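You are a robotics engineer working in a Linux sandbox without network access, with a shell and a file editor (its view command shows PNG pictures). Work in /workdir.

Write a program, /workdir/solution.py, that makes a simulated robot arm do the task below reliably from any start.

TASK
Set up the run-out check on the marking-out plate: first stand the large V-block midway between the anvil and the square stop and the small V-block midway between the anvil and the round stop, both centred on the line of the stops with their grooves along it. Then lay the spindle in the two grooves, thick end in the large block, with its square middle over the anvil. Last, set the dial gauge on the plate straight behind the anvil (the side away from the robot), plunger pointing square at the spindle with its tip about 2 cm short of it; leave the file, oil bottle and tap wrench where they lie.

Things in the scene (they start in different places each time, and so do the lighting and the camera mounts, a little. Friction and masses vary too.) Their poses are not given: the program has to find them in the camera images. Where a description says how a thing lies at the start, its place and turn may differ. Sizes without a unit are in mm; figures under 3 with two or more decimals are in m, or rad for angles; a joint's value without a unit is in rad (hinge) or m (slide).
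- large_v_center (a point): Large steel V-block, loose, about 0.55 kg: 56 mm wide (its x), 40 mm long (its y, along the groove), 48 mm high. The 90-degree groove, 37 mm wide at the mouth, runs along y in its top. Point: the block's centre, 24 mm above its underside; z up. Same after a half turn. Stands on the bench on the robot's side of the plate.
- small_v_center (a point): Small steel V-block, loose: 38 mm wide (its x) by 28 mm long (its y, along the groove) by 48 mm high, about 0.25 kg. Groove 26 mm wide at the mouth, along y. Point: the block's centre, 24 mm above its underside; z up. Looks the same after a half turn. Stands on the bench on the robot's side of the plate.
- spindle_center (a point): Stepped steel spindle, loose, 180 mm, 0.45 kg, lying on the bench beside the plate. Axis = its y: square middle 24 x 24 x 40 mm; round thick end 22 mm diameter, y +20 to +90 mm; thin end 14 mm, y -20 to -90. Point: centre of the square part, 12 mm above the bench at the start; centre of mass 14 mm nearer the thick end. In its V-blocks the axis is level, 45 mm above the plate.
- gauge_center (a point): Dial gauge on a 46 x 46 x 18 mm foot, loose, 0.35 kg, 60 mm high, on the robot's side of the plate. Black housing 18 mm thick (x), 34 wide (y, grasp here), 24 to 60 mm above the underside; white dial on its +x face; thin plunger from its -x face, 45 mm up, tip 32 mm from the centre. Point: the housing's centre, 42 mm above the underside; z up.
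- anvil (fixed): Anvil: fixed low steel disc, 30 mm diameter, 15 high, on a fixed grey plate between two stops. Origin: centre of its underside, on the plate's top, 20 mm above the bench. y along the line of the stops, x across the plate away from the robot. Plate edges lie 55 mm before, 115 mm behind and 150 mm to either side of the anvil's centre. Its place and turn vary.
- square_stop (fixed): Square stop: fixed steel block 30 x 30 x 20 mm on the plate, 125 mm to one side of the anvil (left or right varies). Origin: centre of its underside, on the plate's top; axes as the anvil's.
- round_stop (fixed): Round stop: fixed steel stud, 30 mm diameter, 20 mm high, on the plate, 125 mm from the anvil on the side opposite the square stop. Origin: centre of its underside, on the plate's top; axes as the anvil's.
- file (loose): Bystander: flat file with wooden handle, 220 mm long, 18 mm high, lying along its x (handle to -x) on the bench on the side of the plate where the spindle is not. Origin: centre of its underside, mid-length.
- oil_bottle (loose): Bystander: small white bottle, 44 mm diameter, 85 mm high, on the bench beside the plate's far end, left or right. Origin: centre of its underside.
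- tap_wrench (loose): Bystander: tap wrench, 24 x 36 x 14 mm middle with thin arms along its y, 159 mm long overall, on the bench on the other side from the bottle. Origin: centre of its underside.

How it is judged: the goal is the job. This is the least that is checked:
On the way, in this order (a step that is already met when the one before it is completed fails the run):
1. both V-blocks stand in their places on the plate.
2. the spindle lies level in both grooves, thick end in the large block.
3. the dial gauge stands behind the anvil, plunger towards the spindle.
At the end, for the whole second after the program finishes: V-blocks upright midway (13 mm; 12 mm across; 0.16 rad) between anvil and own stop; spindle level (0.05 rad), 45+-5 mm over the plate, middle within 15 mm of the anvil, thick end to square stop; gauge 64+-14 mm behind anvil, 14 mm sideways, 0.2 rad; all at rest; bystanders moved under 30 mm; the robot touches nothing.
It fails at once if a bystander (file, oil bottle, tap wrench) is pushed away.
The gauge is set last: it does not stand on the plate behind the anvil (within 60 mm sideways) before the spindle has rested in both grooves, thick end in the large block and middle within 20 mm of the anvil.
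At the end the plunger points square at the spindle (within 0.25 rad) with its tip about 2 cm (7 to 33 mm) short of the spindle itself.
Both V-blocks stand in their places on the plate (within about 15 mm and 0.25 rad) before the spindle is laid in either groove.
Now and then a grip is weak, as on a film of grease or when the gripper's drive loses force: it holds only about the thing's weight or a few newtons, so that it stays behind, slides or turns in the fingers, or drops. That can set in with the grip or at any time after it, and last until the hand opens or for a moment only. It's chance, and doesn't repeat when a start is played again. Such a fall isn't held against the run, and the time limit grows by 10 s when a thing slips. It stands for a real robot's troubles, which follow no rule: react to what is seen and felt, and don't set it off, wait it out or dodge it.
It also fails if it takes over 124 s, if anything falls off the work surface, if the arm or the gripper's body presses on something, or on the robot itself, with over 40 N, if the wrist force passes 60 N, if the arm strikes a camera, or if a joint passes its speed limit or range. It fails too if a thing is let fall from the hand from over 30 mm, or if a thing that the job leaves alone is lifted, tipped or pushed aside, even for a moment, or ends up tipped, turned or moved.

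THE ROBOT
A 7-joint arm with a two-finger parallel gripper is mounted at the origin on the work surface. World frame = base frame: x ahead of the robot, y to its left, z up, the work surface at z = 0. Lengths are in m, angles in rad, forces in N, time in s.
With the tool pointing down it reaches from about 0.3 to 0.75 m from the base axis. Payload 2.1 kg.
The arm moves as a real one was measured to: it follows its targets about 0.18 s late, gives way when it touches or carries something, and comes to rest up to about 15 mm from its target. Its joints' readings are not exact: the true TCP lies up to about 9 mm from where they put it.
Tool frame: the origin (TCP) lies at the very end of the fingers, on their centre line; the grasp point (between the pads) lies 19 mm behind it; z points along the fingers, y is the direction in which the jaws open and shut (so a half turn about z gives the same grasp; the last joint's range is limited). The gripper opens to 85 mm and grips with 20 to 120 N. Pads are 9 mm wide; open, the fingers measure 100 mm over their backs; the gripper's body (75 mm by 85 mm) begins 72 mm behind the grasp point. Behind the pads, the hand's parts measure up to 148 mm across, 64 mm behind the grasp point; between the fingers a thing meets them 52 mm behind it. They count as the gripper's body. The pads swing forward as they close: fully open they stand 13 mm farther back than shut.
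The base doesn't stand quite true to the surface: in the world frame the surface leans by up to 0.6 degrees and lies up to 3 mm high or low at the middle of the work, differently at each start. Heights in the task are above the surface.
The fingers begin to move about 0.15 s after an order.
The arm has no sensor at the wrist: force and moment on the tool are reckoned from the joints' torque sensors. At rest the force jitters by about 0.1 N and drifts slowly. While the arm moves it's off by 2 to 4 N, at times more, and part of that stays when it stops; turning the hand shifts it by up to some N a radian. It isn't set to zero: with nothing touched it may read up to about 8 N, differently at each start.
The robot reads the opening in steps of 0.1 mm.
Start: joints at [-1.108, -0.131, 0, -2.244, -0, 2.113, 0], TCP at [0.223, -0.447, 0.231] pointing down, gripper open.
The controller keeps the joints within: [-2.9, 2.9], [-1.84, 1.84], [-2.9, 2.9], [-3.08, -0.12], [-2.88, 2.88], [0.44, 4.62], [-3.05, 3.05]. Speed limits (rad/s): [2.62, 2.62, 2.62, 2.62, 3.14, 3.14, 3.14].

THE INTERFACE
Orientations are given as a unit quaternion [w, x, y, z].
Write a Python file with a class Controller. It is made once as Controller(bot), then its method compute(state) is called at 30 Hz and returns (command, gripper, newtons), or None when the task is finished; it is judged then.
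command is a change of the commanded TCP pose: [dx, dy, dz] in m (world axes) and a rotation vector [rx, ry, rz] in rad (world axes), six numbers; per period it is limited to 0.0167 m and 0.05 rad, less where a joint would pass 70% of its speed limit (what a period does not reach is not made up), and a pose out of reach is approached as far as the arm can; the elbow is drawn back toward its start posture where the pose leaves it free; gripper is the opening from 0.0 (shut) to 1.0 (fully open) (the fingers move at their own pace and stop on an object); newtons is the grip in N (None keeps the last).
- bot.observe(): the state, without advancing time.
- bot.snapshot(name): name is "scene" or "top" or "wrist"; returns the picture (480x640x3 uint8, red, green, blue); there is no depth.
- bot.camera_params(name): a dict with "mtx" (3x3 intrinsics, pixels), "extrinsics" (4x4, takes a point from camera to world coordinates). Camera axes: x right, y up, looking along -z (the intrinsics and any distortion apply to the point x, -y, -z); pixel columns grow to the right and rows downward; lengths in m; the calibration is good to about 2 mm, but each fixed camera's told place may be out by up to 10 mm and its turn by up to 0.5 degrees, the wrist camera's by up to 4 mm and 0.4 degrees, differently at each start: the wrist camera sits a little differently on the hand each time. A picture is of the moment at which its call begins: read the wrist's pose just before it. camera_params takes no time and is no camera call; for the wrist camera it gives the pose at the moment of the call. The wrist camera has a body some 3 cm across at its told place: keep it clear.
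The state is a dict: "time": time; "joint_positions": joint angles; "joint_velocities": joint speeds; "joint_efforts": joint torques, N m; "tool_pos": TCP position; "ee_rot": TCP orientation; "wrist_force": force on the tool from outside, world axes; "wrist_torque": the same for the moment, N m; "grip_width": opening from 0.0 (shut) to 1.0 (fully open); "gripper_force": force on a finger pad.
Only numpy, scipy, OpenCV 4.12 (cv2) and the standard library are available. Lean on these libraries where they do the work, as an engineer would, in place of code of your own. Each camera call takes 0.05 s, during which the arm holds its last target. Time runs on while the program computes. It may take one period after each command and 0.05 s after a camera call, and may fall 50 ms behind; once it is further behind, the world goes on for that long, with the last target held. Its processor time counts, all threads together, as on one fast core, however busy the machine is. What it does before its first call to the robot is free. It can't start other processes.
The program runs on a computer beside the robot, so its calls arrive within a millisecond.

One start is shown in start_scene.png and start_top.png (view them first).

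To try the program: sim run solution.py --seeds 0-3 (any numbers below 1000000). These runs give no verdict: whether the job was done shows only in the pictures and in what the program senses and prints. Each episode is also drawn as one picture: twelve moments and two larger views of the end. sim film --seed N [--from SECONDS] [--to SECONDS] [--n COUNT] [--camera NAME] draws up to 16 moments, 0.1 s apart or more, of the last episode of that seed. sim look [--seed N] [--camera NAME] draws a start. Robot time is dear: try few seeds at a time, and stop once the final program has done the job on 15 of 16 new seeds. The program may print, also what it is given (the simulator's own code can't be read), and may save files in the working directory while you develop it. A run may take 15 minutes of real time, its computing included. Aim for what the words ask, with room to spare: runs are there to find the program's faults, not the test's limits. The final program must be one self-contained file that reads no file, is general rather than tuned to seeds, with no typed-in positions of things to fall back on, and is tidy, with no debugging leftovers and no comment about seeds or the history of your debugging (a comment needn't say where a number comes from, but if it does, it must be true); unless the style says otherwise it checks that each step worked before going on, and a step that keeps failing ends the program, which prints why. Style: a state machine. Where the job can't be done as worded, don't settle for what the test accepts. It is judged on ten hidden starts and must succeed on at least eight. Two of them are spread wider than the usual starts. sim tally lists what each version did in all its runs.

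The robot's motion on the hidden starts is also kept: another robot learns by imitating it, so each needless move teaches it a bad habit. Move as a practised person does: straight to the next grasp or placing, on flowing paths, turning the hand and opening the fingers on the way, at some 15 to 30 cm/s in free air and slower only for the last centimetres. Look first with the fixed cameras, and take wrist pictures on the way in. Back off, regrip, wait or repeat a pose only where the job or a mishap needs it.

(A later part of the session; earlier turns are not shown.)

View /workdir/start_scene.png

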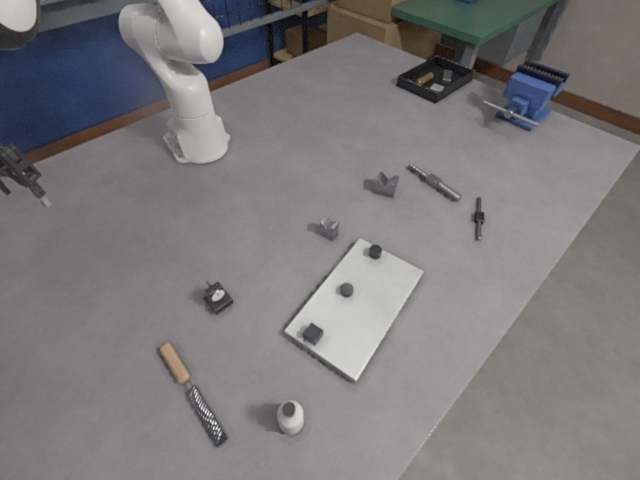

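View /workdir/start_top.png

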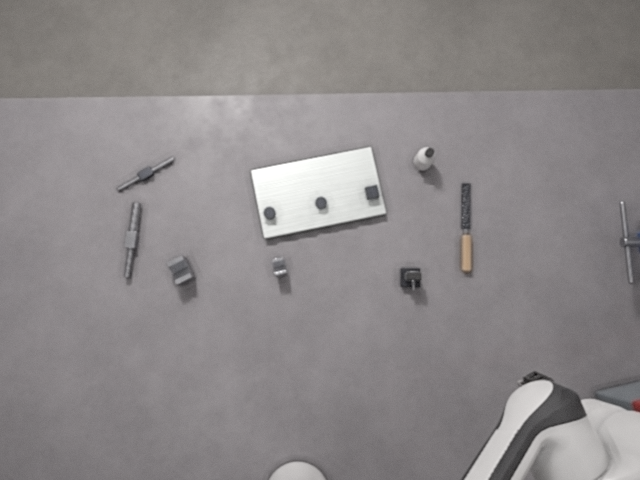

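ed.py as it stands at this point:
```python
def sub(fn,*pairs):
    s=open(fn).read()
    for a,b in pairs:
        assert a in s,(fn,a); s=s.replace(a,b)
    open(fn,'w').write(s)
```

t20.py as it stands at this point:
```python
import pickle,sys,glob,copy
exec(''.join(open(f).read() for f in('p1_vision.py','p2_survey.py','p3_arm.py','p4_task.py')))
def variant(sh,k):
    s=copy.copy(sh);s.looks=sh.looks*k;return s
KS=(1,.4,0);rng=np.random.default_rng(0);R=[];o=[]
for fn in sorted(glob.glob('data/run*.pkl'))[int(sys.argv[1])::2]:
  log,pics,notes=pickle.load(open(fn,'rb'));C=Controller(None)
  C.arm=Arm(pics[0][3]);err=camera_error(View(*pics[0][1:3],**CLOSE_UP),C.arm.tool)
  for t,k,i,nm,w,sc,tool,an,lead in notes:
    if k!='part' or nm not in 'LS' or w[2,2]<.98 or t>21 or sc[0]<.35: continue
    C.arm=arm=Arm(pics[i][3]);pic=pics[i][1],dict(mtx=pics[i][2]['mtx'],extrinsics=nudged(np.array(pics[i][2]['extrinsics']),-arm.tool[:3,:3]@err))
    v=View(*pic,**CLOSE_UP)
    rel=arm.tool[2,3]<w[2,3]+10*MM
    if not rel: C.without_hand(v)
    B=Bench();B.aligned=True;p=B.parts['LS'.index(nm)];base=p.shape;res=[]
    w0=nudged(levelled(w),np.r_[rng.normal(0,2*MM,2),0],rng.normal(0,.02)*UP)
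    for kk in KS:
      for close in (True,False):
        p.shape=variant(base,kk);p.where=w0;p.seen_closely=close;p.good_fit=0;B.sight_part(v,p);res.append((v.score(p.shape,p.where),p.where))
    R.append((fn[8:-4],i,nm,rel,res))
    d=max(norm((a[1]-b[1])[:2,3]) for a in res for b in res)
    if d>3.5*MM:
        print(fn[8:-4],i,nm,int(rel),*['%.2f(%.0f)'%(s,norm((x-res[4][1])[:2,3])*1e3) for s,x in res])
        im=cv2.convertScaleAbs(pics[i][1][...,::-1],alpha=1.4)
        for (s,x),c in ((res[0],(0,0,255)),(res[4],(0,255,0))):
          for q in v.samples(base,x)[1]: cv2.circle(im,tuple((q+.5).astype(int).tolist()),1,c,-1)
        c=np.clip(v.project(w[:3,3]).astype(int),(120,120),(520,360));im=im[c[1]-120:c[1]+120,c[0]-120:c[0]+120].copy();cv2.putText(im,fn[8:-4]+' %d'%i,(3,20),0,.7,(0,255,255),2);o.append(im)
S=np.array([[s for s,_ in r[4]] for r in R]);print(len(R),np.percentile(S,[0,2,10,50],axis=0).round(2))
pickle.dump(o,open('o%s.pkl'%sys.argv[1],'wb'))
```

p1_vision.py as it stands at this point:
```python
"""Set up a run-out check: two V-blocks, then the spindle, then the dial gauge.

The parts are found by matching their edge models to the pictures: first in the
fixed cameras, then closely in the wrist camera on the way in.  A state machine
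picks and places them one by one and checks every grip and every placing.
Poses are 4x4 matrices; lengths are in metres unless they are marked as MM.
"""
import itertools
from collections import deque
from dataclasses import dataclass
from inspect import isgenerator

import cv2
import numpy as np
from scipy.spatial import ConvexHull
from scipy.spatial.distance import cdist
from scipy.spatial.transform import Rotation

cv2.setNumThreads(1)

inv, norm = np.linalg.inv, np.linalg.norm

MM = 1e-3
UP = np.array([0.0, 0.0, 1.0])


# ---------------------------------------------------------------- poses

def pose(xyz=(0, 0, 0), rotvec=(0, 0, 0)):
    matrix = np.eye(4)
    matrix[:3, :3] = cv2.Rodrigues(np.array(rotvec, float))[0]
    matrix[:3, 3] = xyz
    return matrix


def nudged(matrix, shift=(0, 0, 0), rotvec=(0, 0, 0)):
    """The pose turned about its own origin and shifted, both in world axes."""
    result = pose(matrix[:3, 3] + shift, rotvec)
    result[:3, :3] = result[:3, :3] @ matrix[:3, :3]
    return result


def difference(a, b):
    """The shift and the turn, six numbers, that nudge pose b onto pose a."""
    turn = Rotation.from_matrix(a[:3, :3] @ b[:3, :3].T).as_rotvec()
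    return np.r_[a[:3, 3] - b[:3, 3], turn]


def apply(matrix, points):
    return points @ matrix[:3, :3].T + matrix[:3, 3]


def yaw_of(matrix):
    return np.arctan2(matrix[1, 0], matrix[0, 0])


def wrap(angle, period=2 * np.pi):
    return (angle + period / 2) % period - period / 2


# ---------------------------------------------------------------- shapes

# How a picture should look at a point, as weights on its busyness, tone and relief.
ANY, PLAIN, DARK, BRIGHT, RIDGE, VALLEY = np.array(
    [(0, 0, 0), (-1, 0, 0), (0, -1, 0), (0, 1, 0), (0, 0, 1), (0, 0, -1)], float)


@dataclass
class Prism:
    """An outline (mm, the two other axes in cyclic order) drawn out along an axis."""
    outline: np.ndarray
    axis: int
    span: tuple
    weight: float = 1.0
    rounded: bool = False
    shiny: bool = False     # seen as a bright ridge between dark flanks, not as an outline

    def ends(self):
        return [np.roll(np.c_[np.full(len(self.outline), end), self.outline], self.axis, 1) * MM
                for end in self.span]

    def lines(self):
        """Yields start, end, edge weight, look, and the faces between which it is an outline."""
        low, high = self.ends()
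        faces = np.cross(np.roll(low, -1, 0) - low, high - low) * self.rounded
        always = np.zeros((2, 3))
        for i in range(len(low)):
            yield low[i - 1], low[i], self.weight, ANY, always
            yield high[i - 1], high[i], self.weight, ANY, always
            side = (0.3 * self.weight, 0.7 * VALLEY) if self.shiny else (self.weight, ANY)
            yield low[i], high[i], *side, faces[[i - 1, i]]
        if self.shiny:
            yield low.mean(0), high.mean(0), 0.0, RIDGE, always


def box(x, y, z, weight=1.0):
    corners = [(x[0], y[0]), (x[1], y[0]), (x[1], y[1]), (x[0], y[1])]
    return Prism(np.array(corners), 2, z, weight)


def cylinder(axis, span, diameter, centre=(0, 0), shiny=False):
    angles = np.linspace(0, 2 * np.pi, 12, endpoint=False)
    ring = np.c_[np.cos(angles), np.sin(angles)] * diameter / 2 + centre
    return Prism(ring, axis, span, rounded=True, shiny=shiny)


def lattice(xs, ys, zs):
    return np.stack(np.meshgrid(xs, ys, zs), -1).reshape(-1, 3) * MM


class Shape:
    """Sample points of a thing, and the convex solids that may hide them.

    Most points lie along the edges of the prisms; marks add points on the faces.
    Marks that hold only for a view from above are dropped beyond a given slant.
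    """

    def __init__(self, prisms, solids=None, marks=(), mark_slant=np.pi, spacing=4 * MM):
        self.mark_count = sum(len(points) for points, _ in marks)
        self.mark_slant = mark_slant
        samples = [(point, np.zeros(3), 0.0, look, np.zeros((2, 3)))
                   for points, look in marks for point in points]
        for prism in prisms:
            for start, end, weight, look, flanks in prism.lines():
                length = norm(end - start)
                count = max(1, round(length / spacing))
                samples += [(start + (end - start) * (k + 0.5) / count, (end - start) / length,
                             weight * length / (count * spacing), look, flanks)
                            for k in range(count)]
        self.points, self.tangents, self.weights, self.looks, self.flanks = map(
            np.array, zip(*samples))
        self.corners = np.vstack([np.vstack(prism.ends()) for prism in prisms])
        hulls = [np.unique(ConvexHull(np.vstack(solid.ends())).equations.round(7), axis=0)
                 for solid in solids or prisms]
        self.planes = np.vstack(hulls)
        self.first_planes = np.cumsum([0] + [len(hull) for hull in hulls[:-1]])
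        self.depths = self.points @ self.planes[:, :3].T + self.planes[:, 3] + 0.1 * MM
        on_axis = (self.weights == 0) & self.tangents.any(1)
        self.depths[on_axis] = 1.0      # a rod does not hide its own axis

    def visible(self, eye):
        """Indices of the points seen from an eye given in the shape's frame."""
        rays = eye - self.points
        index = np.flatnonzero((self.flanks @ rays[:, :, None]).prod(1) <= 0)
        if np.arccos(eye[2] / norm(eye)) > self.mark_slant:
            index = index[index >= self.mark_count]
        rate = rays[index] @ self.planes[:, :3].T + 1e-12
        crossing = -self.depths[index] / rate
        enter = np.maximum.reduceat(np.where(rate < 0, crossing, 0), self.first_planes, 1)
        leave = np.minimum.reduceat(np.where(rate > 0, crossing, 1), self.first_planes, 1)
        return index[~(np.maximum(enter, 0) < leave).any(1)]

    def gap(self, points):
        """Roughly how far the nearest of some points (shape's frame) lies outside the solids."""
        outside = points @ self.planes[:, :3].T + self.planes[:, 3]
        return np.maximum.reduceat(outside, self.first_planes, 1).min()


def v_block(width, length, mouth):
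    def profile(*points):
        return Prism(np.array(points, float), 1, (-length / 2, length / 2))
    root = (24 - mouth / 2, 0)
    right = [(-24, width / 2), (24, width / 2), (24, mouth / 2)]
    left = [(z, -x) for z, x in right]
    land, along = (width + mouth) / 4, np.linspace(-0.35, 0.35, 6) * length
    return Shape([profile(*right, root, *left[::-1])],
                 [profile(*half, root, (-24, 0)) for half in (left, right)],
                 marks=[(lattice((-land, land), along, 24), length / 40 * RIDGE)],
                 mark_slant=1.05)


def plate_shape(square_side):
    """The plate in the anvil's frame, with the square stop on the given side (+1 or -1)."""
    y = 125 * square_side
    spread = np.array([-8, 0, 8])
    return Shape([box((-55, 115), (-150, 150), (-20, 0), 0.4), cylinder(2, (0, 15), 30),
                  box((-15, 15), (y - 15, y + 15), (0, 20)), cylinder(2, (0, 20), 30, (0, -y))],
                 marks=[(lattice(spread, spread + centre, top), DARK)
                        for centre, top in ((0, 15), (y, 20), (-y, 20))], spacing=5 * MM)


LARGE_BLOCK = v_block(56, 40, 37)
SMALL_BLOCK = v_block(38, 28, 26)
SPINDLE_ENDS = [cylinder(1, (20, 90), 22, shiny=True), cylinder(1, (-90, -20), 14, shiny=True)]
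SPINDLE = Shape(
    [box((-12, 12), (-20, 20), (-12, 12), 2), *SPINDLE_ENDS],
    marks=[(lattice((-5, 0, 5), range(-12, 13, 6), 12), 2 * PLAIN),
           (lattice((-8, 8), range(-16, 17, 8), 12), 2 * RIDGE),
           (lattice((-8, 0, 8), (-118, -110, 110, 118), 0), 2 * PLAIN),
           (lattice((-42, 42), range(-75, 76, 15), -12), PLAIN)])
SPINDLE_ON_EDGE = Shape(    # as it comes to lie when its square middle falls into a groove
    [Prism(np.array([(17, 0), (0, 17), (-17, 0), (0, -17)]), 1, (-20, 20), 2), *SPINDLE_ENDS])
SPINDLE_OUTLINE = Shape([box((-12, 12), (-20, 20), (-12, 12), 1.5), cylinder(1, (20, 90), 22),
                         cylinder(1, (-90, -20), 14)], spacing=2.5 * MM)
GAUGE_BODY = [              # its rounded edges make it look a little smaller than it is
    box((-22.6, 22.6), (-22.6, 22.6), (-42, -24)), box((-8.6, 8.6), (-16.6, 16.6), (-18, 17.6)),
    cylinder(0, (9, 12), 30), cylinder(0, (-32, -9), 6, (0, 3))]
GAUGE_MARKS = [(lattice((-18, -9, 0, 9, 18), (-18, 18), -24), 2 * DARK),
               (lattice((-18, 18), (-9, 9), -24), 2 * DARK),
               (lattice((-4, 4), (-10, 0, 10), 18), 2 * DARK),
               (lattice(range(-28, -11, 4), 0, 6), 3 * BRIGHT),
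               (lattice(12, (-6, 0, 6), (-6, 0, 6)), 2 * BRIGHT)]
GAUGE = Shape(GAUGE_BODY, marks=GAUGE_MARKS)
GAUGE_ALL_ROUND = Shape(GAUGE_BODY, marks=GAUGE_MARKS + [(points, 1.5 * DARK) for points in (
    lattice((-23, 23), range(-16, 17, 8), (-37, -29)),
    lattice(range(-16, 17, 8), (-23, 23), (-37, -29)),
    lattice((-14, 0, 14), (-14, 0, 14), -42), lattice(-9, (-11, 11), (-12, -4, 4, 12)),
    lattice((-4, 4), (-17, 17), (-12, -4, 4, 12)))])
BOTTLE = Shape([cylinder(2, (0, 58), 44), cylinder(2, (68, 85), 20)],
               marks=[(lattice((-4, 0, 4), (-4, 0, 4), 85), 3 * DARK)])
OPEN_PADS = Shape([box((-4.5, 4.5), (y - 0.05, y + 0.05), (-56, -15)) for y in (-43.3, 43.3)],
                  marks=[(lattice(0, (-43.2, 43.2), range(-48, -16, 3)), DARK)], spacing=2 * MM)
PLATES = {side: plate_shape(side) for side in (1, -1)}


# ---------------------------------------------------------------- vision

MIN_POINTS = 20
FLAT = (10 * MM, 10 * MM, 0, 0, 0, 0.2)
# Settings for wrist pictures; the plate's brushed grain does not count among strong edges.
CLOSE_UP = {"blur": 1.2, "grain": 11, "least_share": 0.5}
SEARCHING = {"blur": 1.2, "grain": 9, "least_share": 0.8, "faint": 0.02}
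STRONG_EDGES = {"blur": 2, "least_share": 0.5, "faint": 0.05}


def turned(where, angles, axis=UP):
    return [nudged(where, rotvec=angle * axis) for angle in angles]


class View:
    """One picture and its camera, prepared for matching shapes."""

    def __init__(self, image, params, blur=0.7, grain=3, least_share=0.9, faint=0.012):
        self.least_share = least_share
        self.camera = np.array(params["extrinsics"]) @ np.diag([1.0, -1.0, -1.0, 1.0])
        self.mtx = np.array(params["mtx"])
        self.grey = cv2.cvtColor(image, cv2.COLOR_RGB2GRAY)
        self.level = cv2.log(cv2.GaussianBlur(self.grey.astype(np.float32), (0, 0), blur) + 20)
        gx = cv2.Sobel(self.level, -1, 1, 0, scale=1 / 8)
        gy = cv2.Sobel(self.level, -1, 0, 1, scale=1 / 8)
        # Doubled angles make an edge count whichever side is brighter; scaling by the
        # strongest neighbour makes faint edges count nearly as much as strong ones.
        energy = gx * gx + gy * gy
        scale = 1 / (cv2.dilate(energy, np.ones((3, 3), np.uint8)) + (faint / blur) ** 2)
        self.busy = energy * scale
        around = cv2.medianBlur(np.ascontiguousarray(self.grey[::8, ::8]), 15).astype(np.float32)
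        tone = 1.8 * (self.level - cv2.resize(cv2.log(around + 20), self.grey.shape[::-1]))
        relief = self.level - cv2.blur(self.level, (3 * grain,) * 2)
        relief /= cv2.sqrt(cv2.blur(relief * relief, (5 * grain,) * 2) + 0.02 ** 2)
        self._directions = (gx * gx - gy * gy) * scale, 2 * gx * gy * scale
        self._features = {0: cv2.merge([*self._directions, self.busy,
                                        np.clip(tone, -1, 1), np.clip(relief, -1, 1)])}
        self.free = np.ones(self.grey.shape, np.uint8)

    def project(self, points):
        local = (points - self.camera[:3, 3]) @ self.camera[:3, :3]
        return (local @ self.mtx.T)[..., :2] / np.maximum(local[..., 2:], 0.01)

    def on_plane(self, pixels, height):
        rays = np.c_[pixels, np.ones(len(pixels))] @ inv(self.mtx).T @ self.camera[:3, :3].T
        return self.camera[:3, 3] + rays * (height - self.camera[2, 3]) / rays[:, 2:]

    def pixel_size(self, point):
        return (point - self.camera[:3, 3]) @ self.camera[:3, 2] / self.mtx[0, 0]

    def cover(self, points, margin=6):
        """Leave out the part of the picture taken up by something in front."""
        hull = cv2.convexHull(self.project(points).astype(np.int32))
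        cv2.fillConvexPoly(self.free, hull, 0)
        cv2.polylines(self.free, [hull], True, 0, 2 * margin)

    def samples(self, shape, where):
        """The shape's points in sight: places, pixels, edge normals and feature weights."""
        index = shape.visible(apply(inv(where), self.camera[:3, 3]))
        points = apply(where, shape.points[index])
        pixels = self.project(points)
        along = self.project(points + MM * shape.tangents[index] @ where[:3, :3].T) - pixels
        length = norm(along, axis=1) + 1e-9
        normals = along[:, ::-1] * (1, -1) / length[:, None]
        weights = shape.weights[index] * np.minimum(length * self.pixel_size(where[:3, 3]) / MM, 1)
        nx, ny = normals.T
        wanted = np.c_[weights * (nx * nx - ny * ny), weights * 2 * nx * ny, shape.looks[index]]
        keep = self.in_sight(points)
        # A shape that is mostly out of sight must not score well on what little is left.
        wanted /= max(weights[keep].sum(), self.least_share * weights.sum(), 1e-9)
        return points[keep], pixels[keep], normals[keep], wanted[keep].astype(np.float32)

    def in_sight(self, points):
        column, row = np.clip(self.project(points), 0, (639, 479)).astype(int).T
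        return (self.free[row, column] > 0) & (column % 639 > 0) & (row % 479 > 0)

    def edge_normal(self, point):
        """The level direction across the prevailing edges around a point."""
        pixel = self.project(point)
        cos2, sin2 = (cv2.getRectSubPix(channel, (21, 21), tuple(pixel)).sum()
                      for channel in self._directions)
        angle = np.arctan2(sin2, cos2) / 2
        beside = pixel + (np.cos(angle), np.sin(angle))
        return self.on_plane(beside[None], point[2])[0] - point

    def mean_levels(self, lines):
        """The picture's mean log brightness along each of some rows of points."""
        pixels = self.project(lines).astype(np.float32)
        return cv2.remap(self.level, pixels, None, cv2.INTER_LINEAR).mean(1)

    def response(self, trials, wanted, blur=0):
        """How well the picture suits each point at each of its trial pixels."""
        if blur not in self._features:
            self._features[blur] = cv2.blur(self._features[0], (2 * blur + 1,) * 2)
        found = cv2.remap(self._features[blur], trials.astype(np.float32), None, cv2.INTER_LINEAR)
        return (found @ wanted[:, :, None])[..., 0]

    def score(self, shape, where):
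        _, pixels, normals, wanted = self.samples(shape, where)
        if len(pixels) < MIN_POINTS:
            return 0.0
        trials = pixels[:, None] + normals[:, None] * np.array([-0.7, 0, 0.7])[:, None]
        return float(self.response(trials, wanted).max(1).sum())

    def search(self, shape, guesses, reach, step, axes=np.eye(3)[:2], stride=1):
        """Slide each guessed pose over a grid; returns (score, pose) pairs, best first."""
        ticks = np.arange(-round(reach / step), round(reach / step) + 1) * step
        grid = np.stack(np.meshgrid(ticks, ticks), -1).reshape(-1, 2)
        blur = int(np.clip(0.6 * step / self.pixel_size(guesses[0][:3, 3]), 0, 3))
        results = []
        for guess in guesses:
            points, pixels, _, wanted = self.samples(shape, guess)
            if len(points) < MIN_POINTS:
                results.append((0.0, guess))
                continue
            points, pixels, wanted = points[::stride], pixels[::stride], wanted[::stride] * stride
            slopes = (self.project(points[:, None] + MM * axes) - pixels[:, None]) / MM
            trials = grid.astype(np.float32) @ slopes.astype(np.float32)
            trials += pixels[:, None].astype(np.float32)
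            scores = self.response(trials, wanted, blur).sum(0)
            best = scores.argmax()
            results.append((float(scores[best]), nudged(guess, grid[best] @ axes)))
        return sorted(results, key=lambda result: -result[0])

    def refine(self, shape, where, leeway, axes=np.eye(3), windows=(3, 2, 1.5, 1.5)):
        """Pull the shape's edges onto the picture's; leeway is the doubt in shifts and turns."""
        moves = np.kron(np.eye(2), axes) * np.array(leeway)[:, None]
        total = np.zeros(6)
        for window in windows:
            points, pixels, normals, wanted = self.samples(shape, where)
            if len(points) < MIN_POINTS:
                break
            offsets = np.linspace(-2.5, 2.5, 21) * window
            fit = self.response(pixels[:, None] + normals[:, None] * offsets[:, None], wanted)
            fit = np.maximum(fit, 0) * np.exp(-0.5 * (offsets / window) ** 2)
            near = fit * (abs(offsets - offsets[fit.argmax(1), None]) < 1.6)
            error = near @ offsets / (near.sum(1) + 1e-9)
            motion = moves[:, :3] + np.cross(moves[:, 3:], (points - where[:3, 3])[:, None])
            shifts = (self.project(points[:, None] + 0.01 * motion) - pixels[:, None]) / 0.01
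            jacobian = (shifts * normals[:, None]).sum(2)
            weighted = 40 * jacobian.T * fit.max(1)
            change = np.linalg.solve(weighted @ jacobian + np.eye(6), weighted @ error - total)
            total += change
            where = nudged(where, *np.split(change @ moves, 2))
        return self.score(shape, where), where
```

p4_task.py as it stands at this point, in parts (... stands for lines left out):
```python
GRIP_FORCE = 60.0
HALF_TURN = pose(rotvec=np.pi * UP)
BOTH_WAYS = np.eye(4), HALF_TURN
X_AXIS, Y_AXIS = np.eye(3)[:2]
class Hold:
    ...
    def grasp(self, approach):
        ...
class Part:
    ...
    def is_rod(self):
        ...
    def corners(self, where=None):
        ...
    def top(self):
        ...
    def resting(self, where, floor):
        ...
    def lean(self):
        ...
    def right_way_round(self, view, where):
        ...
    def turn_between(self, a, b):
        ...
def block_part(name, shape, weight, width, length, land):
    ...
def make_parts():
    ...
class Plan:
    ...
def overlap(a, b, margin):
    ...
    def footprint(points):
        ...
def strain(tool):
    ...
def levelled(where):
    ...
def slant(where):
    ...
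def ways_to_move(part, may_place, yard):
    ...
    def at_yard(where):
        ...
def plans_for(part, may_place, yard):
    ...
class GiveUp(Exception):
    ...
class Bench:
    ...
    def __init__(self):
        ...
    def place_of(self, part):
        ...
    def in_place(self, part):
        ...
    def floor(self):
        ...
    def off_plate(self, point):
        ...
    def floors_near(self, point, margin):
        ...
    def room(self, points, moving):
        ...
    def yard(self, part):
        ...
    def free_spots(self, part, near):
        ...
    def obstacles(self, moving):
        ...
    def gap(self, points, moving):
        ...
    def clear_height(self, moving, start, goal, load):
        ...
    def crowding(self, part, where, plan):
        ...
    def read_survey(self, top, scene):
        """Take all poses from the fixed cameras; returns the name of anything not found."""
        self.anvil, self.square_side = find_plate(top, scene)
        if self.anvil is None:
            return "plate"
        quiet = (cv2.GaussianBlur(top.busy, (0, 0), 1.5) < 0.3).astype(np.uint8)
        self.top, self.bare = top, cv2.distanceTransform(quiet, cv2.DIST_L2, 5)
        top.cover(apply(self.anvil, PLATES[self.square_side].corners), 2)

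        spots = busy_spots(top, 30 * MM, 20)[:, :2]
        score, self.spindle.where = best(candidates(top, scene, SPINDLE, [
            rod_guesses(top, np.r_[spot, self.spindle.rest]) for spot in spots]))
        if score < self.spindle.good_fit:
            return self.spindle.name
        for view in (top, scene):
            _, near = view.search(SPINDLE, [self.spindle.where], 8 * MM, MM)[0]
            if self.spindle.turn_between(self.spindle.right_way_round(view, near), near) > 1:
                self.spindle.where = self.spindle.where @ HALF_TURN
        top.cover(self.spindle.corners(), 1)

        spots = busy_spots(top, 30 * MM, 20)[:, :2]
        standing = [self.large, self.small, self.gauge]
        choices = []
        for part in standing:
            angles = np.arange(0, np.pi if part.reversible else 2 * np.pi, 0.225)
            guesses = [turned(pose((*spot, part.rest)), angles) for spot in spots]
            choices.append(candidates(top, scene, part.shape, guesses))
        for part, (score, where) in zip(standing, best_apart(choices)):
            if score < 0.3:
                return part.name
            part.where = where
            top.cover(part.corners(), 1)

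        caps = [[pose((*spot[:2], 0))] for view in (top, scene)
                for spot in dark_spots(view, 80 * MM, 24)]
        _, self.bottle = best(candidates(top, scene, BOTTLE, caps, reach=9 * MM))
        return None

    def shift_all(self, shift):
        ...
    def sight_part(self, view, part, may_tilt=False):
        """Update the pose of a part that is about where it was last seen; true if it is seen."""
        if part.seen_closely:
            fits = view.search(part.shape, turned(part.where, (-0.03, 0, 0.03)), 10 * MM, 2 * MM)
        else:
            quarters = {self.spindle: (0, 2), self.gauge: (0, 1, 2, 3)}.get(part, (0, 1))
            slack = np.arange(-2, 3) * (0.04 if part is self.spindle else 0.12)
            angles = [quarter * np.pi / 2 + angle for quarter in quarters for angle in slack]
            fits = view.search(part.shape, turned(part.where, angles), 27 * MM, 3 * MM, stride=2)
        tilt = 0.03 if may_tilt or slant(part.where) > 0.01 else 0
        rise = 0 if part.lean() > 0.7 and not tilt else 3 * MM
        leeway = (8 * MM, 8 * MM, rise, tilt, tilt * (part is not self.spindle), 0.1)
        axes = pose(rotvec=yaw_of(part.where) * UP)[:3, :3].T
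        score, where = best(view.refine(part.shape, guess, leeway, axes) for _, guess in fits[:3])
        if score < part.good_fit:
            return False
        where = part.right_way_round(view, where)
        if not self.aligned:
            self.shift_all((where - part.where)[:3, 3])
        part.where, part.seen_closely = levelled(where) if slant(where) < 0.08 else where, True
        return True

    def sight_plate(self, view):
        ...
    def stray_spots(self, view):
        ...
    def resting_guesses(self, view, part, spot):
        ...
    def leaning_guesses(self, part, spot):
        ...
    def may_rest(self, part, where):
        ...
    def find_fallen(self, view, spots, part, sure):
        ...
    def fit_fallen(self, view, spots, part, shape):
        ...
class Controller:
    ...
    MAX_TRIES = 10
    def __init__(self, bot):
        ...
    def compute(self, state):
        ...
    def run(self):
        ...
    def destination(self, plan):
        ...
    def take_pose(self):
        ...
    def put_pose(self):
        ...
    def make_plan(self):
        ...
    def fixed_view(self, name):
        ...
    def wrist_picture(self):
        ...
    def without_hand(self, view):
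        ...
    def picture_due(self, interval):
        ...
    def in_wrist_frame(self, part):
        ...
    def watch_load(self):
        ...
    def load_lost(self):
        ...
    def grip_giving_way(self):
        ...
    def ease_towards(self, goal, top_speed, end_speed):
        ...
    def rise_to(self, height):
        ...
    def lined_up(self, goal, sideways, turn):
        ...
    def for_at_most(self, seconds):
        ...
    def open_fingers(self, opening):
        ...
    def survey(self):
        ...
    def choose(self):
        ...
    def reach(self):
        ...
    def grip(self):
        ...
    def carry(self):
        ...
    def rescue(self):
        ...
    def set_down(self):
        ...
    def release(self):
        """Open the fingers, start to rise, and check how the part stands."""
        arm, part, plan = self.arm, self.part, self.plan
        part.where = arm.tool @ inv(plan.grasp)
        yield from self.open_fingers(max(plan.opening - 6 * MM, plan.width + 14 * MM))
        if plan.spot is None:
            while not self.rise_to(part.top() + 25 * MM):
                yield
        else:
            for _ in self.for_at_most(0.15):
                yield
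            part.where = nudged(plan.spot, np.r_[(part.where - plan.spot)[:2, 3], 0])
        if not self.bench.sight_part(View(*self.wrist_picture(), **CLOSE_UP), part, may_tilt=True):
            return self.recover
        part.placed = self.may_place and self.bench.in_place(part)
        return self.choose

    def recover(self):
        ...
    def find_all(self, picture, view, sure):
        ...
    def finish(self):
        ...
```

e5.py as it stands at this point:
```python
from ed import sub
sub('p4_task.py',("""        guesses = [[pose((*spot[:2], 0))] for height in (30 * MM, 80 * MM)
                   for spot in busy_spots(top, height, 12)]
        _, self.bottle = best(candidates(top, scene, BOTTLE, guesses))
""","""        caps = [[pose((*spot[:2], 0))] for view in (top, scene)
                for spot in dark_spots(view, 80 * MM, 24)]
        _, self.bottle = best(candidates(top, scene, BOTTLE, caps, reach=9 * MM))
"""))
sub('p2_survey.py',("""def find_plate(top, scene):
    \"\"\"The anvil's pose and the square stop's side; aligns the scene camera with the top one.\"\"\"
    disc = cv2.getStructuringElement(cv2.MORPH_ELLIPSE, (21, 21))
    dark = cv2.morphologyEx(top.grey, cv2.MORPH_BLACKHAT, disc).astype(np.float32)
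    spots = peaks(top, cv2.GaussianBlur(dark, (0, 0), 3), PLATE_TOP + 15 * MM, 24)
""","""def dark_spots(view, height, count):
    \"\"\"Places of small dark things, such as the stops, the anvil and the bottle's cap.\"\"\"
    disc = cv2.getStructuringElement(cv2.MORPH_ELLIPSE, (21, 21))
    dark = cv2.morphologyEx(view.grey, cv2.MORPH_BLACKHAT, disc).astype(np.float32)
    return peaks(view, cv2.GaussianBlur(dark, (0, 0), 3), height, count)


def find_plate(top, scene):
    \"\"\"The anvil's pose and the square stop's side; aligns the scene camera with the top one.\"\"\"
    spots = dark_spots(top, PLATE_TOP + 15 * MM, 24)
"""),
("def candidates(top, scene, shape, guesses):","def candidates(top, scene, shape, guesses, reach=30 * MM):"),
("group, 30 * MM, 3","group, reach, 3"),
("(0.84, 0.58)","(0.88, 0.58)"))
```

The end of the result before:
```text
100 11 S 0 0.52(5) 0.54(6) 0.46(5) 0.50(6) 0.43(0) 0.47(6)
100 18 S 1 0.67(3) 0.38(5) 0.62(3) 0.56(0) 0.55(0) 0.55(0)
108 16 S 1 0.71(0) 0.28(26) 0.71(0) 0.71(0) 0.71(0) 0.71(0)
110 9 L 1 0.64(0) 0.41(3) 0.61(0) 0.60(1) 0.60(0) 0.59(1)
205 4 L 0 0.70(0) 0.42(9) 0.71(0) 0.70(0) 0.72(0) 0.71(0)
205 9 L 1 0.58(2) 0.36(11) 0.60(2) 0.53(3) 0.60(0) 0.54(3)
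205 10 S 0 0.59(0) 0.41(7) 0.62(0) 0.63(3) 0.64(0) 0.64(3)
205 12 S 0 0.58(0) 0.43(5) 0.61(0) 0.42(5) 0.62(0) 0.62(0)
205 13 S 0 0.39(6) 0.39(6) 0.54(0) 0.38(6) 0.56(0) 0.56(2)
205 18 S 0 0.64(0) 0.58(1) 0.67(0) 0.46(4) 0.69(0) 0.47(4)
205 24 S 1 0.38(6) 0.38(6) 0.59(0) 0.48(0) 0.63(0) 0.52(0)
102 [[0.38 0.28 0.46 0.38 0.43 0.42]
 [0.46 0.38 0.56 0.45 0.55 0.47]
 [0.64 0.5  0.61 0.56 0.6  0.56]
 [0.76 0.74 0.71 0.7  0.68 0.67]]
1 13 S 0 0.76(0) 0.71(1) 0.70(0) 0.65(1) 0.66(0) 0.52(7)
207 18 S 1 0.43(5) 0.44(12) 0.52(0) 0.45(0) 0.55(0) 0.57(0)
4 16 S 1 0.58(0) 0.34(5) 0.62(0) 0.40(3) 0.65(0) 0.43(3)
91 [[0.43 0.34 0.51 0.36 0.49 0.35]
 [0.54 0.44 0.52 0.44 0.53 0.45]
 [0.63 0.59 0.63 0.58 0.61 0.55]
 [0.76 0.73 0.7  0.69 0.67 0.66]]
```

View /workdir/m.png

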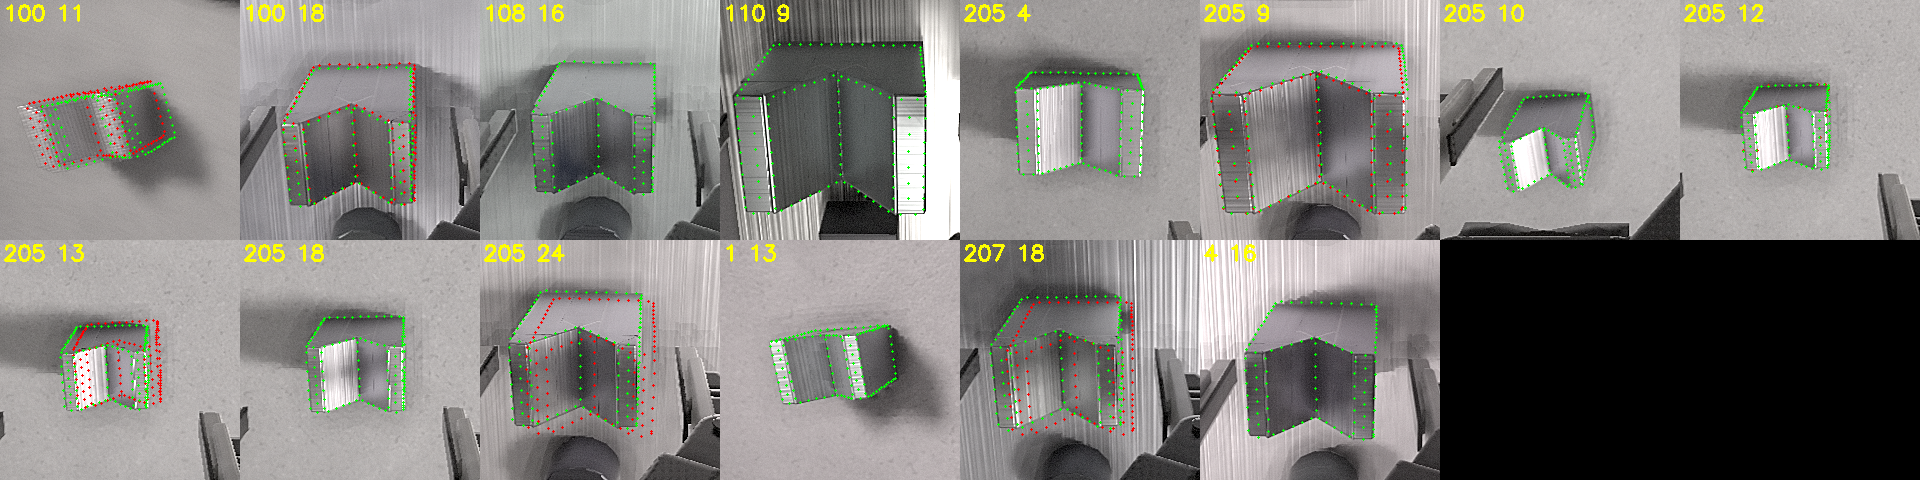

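```bash
cd /workdir; export OMP_NUM_THREADS=1; cat > e15.py <<'EOF'
from ed import sub
s=open('p1_vision.py').read();a=s.index('def v_block');b=s.index('def plate_shape')
sub('p1_vision.py',(s[a:b],'''def v_block(width, length, mouth):
    """A block as seen from close by, and from afar, where its lands stand out as bright bars."""
    def profile(*points):
        return Prism(np.array(points, float), 1, (-length / 2, length / 2))
    root = (24 - mouth / 2, 0)
    right = [(-24, width / 2), (24, width / 2), (24, mouth / 2)]
    left = [(z, -x) for z, x in right]
    body = [profile(*right, root, *left[::-1])]
    halves = [profile(*half, root, (-24, 0)) for half in (left, right)]
    land, along = (width + mouth) / 4, np.linspace(-0.35, 0.35, 6) * length
    lands = lattice((-land, land), along, 24), length / 40 * RIDGE
    return Shape(body, halves), Shape(body, halves, marks=[lands])


'''),
("LARGE_BLOCK = v","LARGE_BLOCK, LARGE_BLOCK_AFAR = v"),("SMALL_BLOCK = v","SMALL_BLOCK, SMALL_BLOCK_AFAR = v"),
("""    Marks that hold only for a view from above are dropped beyond a given slant.
""",""),("mark_slant=np.pi, ",""),("""        self.mark_count = sum(len(points) for points, _ in marks)
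        self.mark_slant = mark_slant
""",""),("""        if np.arccos(eye[2] / norm(eye)) > self.mark_slant:
            index = index[index >= self.mark_count]
""",""))
sub('p4_task.py',("""        standing = [self.large, self.small, self.gauge]
        choices = []
        for part in standing:
""","""        standing = {self.large: LARGE_BLOCK_AFAR, self.small: SMALL_BLOCK_AFAR, self.gauge: GAUGE}
        choices = []
        for part, shape in standing.items():
"""),("candidates(top, scene, part.shape, guesses)","candidates(top, scene, shape, guesses)"),
("""        if part.seen_closely:
            fits = view.search(part.shape, turned(part.where, (-0.03, 0, 0.03)), 10 * MM, 2 * MM)
        else:
""","""        guesses = turned(part.where, (-0.03, 0, 0.03))
        if not part.seen_closely:
"""),
("""            fits = view.search(part.shape, turned(part.where, angles), 27 * MM, 3 * MM, stride=2)
""","""            rough = view.search(part.shape, turned(part.where, angles), 27 * MM, 3 * MM, stride=2)
            guesses = [where for _, where in rough[:3]]
        fits = view.search(part.shape, guesses, 9 * MM, 1.5 * MM)
"""),("for _, guess in fits[:3])\n        if score < part.good_fit","for _, guess in fits)\n        if score < part.good_fit"),
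("""        if plan.spot is None:
            while not self.rise_to(part.top() + 25 * MM):
                yield
        else:
            for _ in self.for_at_most(0.15):
                yield
            part.where = nudged(plan.spot, np.r_[(part.where - plan.spot)[:2, 3], 0])
        if not self.bench.sight_part(View(*self.wrist_picture(), **CLOSE_UP), part, may_tilt=True):
            return self.recover
        part.placed = self.may_place and self.bench.in_place(part)
        return self.choose
""","""        if plan.spot is None:
            while not self.rise_to(part.top() + 35 * MM):
                yield
        else:
            yield from self.for_at_most(0.15)
            part.where = nudged(plan.spot, np.r_[(part.where - plan.spot)[:2, 3], 0])
        for _ in range(3):
            if self.bench.sight_part(View(*self.wrist_picture(), **CLOSE_UP), part, may_tilt=True):
                part.placed = self.may_place and self.bench.in_place(part)
                return self.choose
            yield from self.for_at_most(0.15)
        return self.recover
""".replace("35 * MM","25 * MM")))
EOF
python3 e15.py; sed -i 's/^KS=(1,.4,0)/KS=(1,1,1)/' t20.py;  python3 t20.py 0 > a.txt & python3 t20.py 1 > b.txt; wait; cat a.txt b.txt | cut -c1-60
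cat > t21.py <<'EOF'
import pickle,sys,glob,time
exec(''.join(open(f).read() for f in('p1_vision.py','p2_survey.py','p3_arm.py','p4_task.py')))
np.set_printoptions(precision=2,suppress=True,linewidth=200);R=[]
for fn in sorted(glob.glob('data/run*.pkl')):
  log,pics,notes=pickle.load(open(fn,'rb'));arm=Arm(pics[0][3]);err=camera_error(View(*pics[0][1:3],**CLOSE_UP),arm.tool)
  for t,k,i,nm,w,sc,tool,an,lead in notes:
    if k!='load' or nm not in 'LS' or t>16 or w[2,2]<.99: continue
    v=View(pics[i][1],dict(mtx=pics[i][2]['mtx'],extrinsics=nudged(np.array(pics[i][2]['extrinsics']),-tool[:3,:3]@err)),**CLOSE_UP)
    a,b=fit_in_hand(v,LARGE_BLOCK if nm=='L' else SMALL_BLOCK,tool,inv(tool)@w);R.append((a[0],b[0]-a[0],norm((a[1]-w)[:3,3])*1e3))
print(len(R));print(np.percentile(R,[0,5,50,95,100],axis=0))
EOF
python3 t21.py; python3 t19.py bad205:S:14,25,26 drop5:S:16,56 drop6:L:8,9,32 drop7:L:8 drop8:S:16,31 drop104:S:18 drop105:S:15,16 drop106:S:16 drop107:L:8
```

View /workdir/m.png

```text
102 [[0.44 0.44 0.44 0.44 0.44 0.44]
 [0.55 0.56 0.55 0.56 0.55 0.56]
 [0.62 0.61 0.62 0.61 0.62 0.61]
 [0.69 0.68 0.69 0.68 0.69 0.68]]
91 [[0.51 0.5  0.51 0.5  0.51 0.5 ]
 [0.56 0.56 0.56 0.56 0.56 0.56]
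 [0.62 0.62 0.62 0.62 0.62 0.62]
 [0.67 0.67 0.67 0.67 0.67 0.67]]
151
[[ 0.4  -0.06  0.01]
 [ 0.54 -0.03  0.07]
 [ 0.65  0.01  1.58]
 [ 0.74  0.07  3.  ]
 [ 0.76  0.2   3.67]]
bad205 14   small V-block 0.66 [-108.6 -392.8    4.8] lean 0.00  t 0.4 [True, False, False, False] plan pen 0 w 38 tilt 0.00
bad205 25   small V-block 0.60 [  1.9 -61.4  23.5] lean 0.00  t 1.1 [True, True, False, False] plan pen 0 w 38 tilt 0.00
bad205 26   small V-block 0.53 [  1.6 -63.1  22.8] lean 0.09  t 0.9 [True, True, False, False] plan pen 0 w 38 tilt 0.09
drop5 16   small V-block 0.75 [-124.2  -37.    -7.1] lean 1.57  t 0.9 [True, False, False, False] plan pen 14 w 38 tilt 0.00
drop5 56   small V-block 0.57 [-220.9 -170.6   -5.3] lean 1.57  t 0.7 [True, False, False, False] plan pen 0 w 38 tilt 0.79
drop6 8   large V-block 0.51 [ -84.4 -186.9    1.3] lean 1.57  t 0.9 [False, False, False, False] plan pen 14 w 56 tilt 0.00
drop6 9   large V-block 0.61 [ -84.2 -186.6    0.5] lean 1.57  t 1.0 [False, False, False, False] plan pen 14 w 56 tilt 0.00
drop6 32   large V-block 0.66 [-322.4 -291.7    4.6] lean 0.00  t 0.5 [False, False, False, False] plan pen 0 w 56 tilt 0.00
drop7 8   large V-block 0.64 [-21.7  48.8  26.8] lean 0.00  t 1.4 [False, False, False, False] plan pen 0 w 56 tilt 0.00
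drop8 16   small V-block 0.72 [-100.3   75.8   -3.9] lean 1.57  t 1.2 [True, False, False, False] plan pen 0 w 28 tilt 0.79
drop8 31   small V-block 0.69 [-222.2   -2.8   -1.1] lean 1.57  t 0.4 [True, False, False, False] plan pen 0 w 28 tilt 0.79
drop104 18   small V-block 0.73 [-111.8   77.1   -6.8] lean 1.57  t 0.8 [True, False, False, False] plan pen 14 w 38 tilt 0.00
drop105 15   small V-block 0.52 [-76.6 -75.9  11.6] lean 1.00  t 0.7 [True, False, False, False] plan pen 0 w 28 tilt 0.50
drop105 16   small V-block 0.63 [-76.4 -76.1   9.7] lean 0.90  t 1.0 [True, False, False, False] plan pen 0 w 28 tilt 0.45
drop106 16   small V-block 0.63 [-37.   42.   23.9] lean 0.00  t 1.0 [True, False, False, False] plan pen 0 w 38 tilt 0.00
drop107 8   large V-block 0.62 [-106.9  -50.     3.5] lean 0.00  t 1.2 [False, False, False, False] plan pen 0 w 56 tilt 0.00
```

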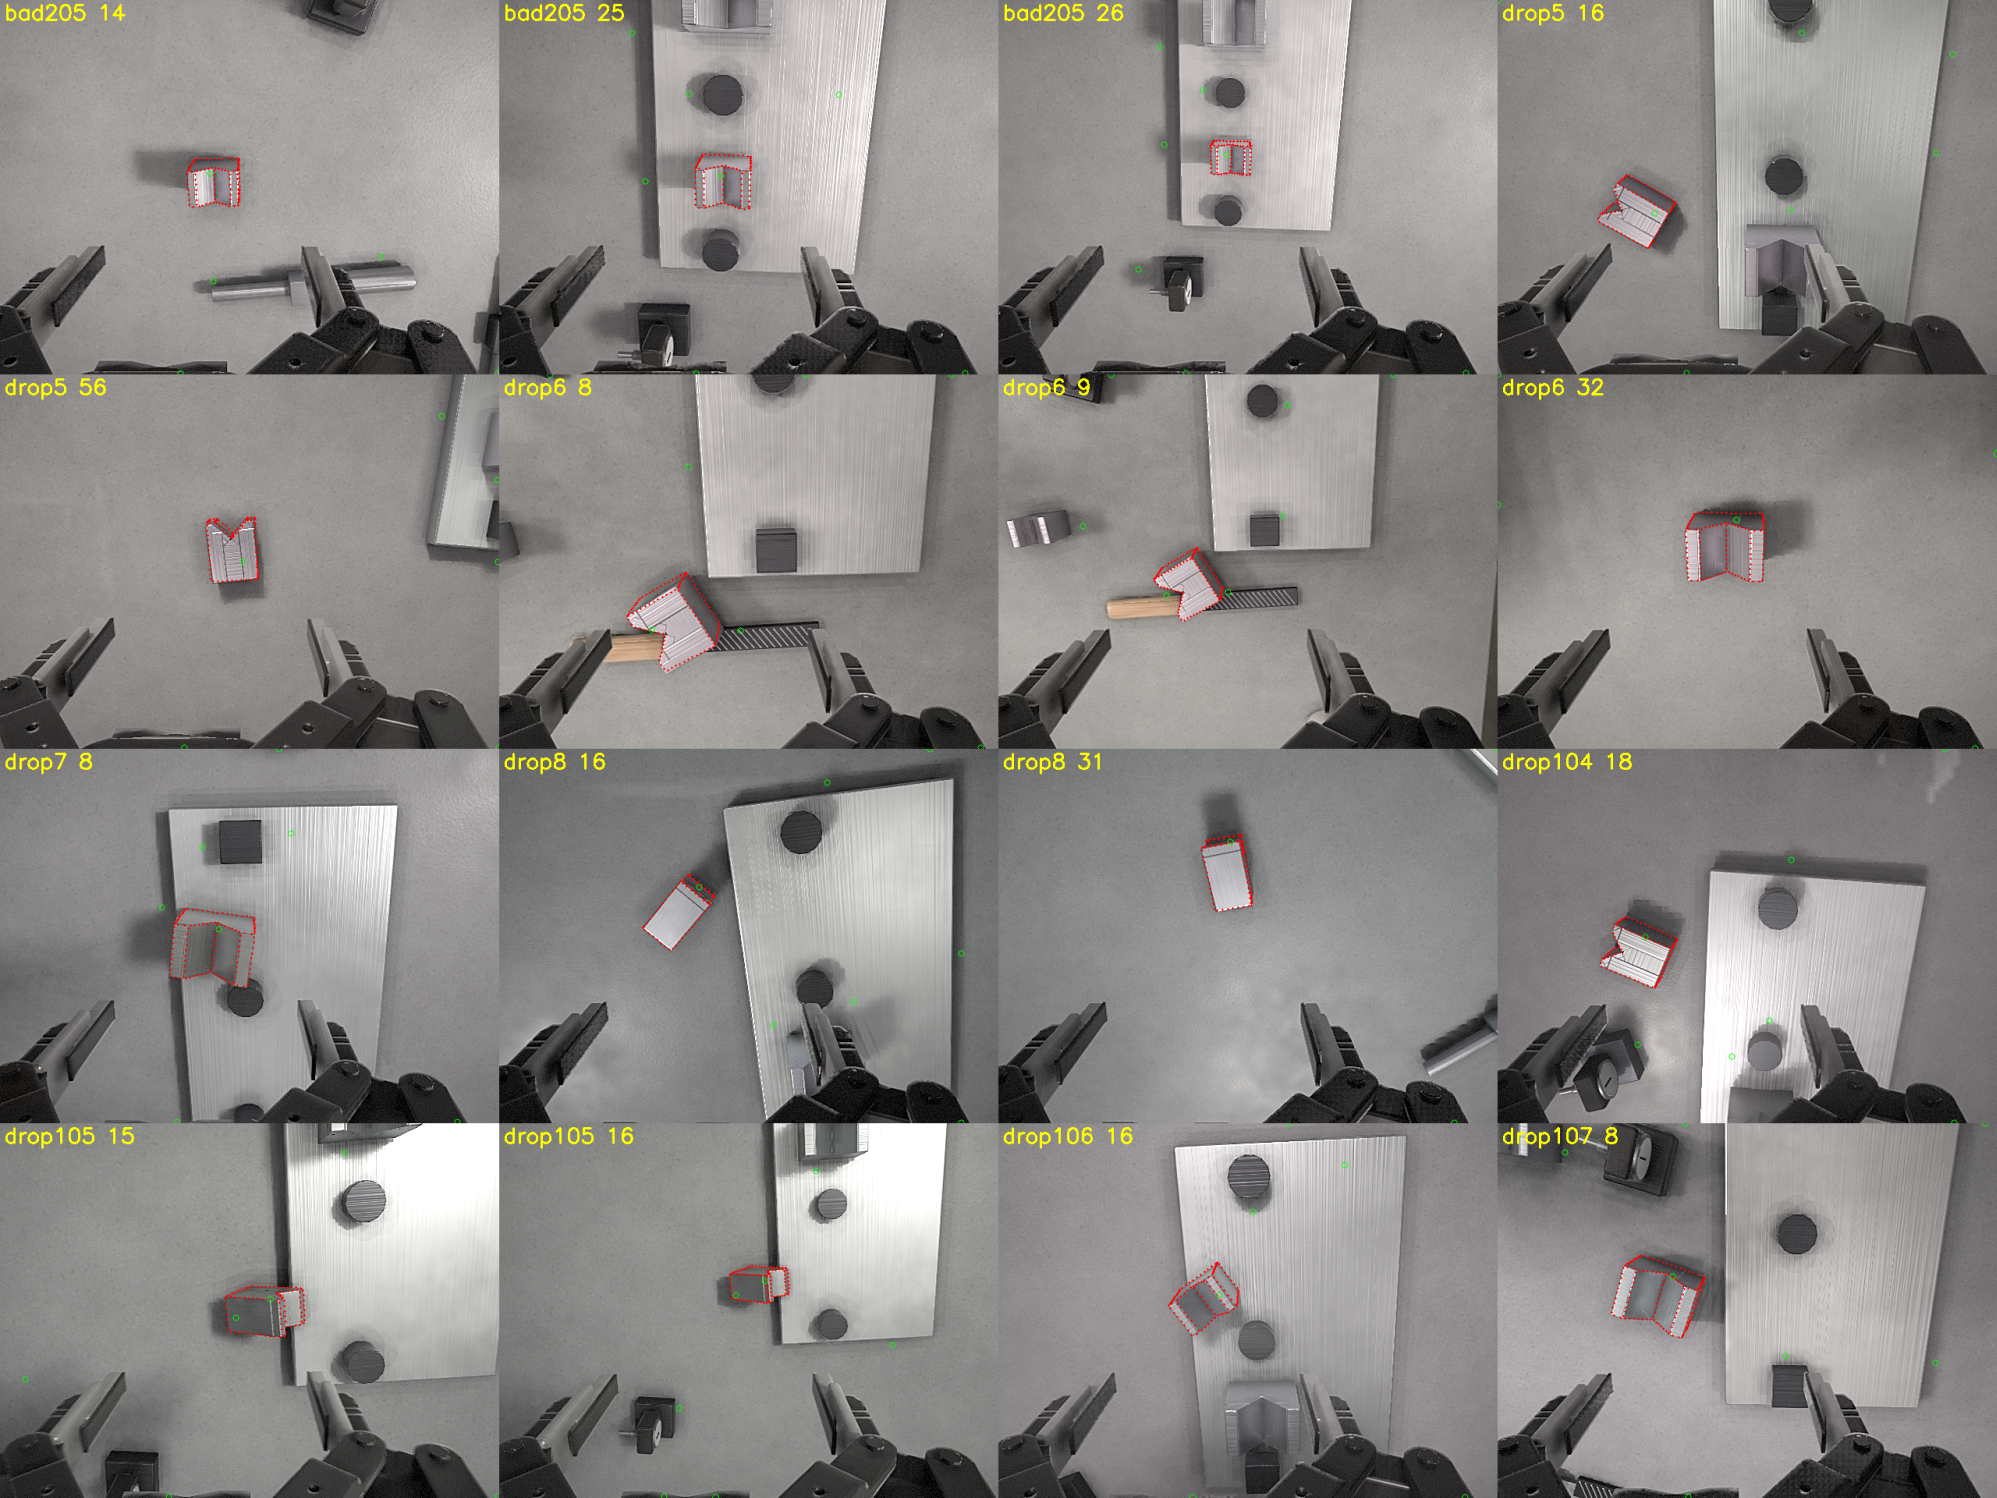

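```bash
cd /workdir; export OMP_NUM_THREADS=1; sed -i 's/R.append((a\[0\],b\[0\]-a\[0\],norm((a\[1\]-w)\[:3,3\])\*1e3))/&\n    if b[0]-a[0]>.08: print(fn,i,t,a[0],b[0],difference(b[1],a[1])*[1e3,1e3,1e3,1,1,1],[round(l["st"]["gripper_force"]) for l in log if abs(l["st"]["time"]-t)<.15])/' t21.py; python3 t21.py; cat > t22.py <<'EOF'
import pickle,sys,glob,time
exec(''.join(open(f).read() for f in('p1_vision.py','p2_survey.py','p3_arm.py','p4_task.py')))
np.set_printoptions(precision=2,suppress=True,linewidth=200);R={};T=[]
for fn in sorted(glob.glob('data/run*.pkl')):
  log,pics,notes=pickle.load(open(fn,'rb'));C=Controller(None)
  C.arm=Arm(pics[0][3]);err=camera_error(View(*pics[0][1:3],**CLOSE_UP),C.arm.tool)
  for t,k,i,nm,w,sc,tool,an,lead in notes:
    if k=='load' and nm in 'PG' and w[2,2]>.99: R.setdefault((nm,'load'),[]).append((sc[0],sc[2]-sc[1],fn[8:-4],i))
    if k!='part' or nm not in 'PG' or w[2,2]<.99 or tool[2,3]>.13 or sc[0]<.4: continue
    C.arm=arm=Arm(pics[i][3]);pic=pics[i][1],dict(mtx=pics[i][2]['mtx'],extrinsics=nudged(np.array(pics[i][2]['extrinsics']),-arm.tool[:3,:3]@err))
    rel=arm.tool[2,3]<w[2,3]+5*MM;t0=time.process_time();v=View(*pic,**CLOSE_UP)
    if not rel: C.without_hand(v)
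    B=Bench();B.aligned=True;p=B.parts['LSPG'.index(nm)];p.where=nudged(w,(.002,-.002,0));p.confidence=9;p.seen_closely=rel;p.good_fit=0;B.sight_part(v,p,rel);T.append(time.process_time()-t0)
    R.setdefault((nm,'rel' if rel else 'pick'),[]).append((v.score(p.shape,p.where),norm((p.where-w)[:2,3])*1e3,fn[8:-4],i))
for k,v in R.items(): print(k,len(v),'low',[(round(a,2),c,d) for a,b,c,d in sorted(v)[:5]],'\n    dev',[(round(b,2),c,d) for a,b,c,d in sorted(v,key=lambda x:-x[1])[:5]])
print(np.percentile(T,[50,95]))
EOF
python3 t22.py | sed 's/np.float64//g'
```

```text
data/run1.pkl 6 5.1333 0.40403544902801514 0.5290131568908691 [-1.1   2.35  6.4  -0.01 -0.    0.  ] [66, 66, 66, 66, 66, 66, 66, 66]
data/run100.pkl 6 5.0833 0.4485400319099426 0.6518775820732117 [-0.8   1.41  5.52 -0.01 -0.01  0.  ] [67, 67, 67, 67, 67, 67, 67, 67]
data/run102.pkl 6 5.9 0.4772586226463318 0.5881271362304688 [-1.16  1.5   4.83 -0.   -0.    0.  ] [68, 68, 68, 68, 68, 68, 68, 68]
data/run8.pkl 7 5.9 0.6090799570083618 0.6968369483947754 [ 0.02  0.15  0.59 -0.02 -0.01 -0.  ] [68, 68, 68, 68, 68, 68, 68, 68]
data/run8.pkl 9 7.0667 0.5923439860343933 0.6907278299331665 [ 0.05  0.24  0.64 -0.02 -0.    0.  ] [68, 68, 68, 68, 68, 68, 68]
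151
[[ 0.4  -0.06  0.01]
 [ 0.54 -0.03  0.07]
 [ 0.65  0.01  1.58]
 [ 0.74  0.07  3.  ]
 [ 0.76  0.2   3.67]]
('P', 'pick') 99 low [(0.57, '109', 31), (0.77, '3', 23), (0.79, '110', 32), (0.85, '104', 54), (0.91, '5', 89)] 
    dev [((24.22), '106', 29), ((2.6), '109', 31), ((2.36), '100', 19), ((2.22), '1', 25), ((2.15), '100', 21)]
('P', 'load') 122 low [(0.3, '5', 93), (0.35, '109', 32), (0.37, '109', 27), (0.4, '109', 33), (0.43, '207', 22)] 
    dev [(0.08, '110', 33), (0.07, '0', 26), (0.06, '109', 24), (0.04, '6', 56), (0.04, '6', 57)]
('P', 'rel') 21 low [(0.32, '109', 34), (0.64, '103', 26), (0.64, '107', 34), (0.65, '110', 35), (0.72, '207', 28)] 
    dev [((4.05), '8', 73), ((2.67), '100', 28), ((1.76), '3', 29), ((1.4), '207', 28), ((1.37), '101', 29)]
('G', 'pick') 85 low [(0.7, '100', 29), (0.71, '103', 27), (0.72, '100', 30), (0.73, '109', 35), (0.73, '1', 35)] 
    dev [((3.3), '3', 32), ((2.87), '0', 37), ((2.6), '102', 28), ((2.53), '104', 64), ((2.12), '0', 35)]
('G', 'load') 125 low [(0.33, '108', 44), (0.5, '109', 74), (0.68, '8', 82), (0.68, '107', 42), (0.68, '108', 80)] 
    dev [(0.12, '110', 71), (0.1, '109', 88), (0.09, '3', 34), (0.08, '108', 42), (0.08, '108', 44)]
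('G', 'rel') 26 low [(0.32, '108', 81), (0.68, '1', 41), (0.73, '7', 55), (0.73, '108', 92), (0.74, '105', 44)] 
    dev [((9.36), '108', 81), ((2.16), '110', 72), ((1.88), '110', 39), ((1.63), '100', 37), ((1.57), '108', 92)]
[0.03 0.04]
```

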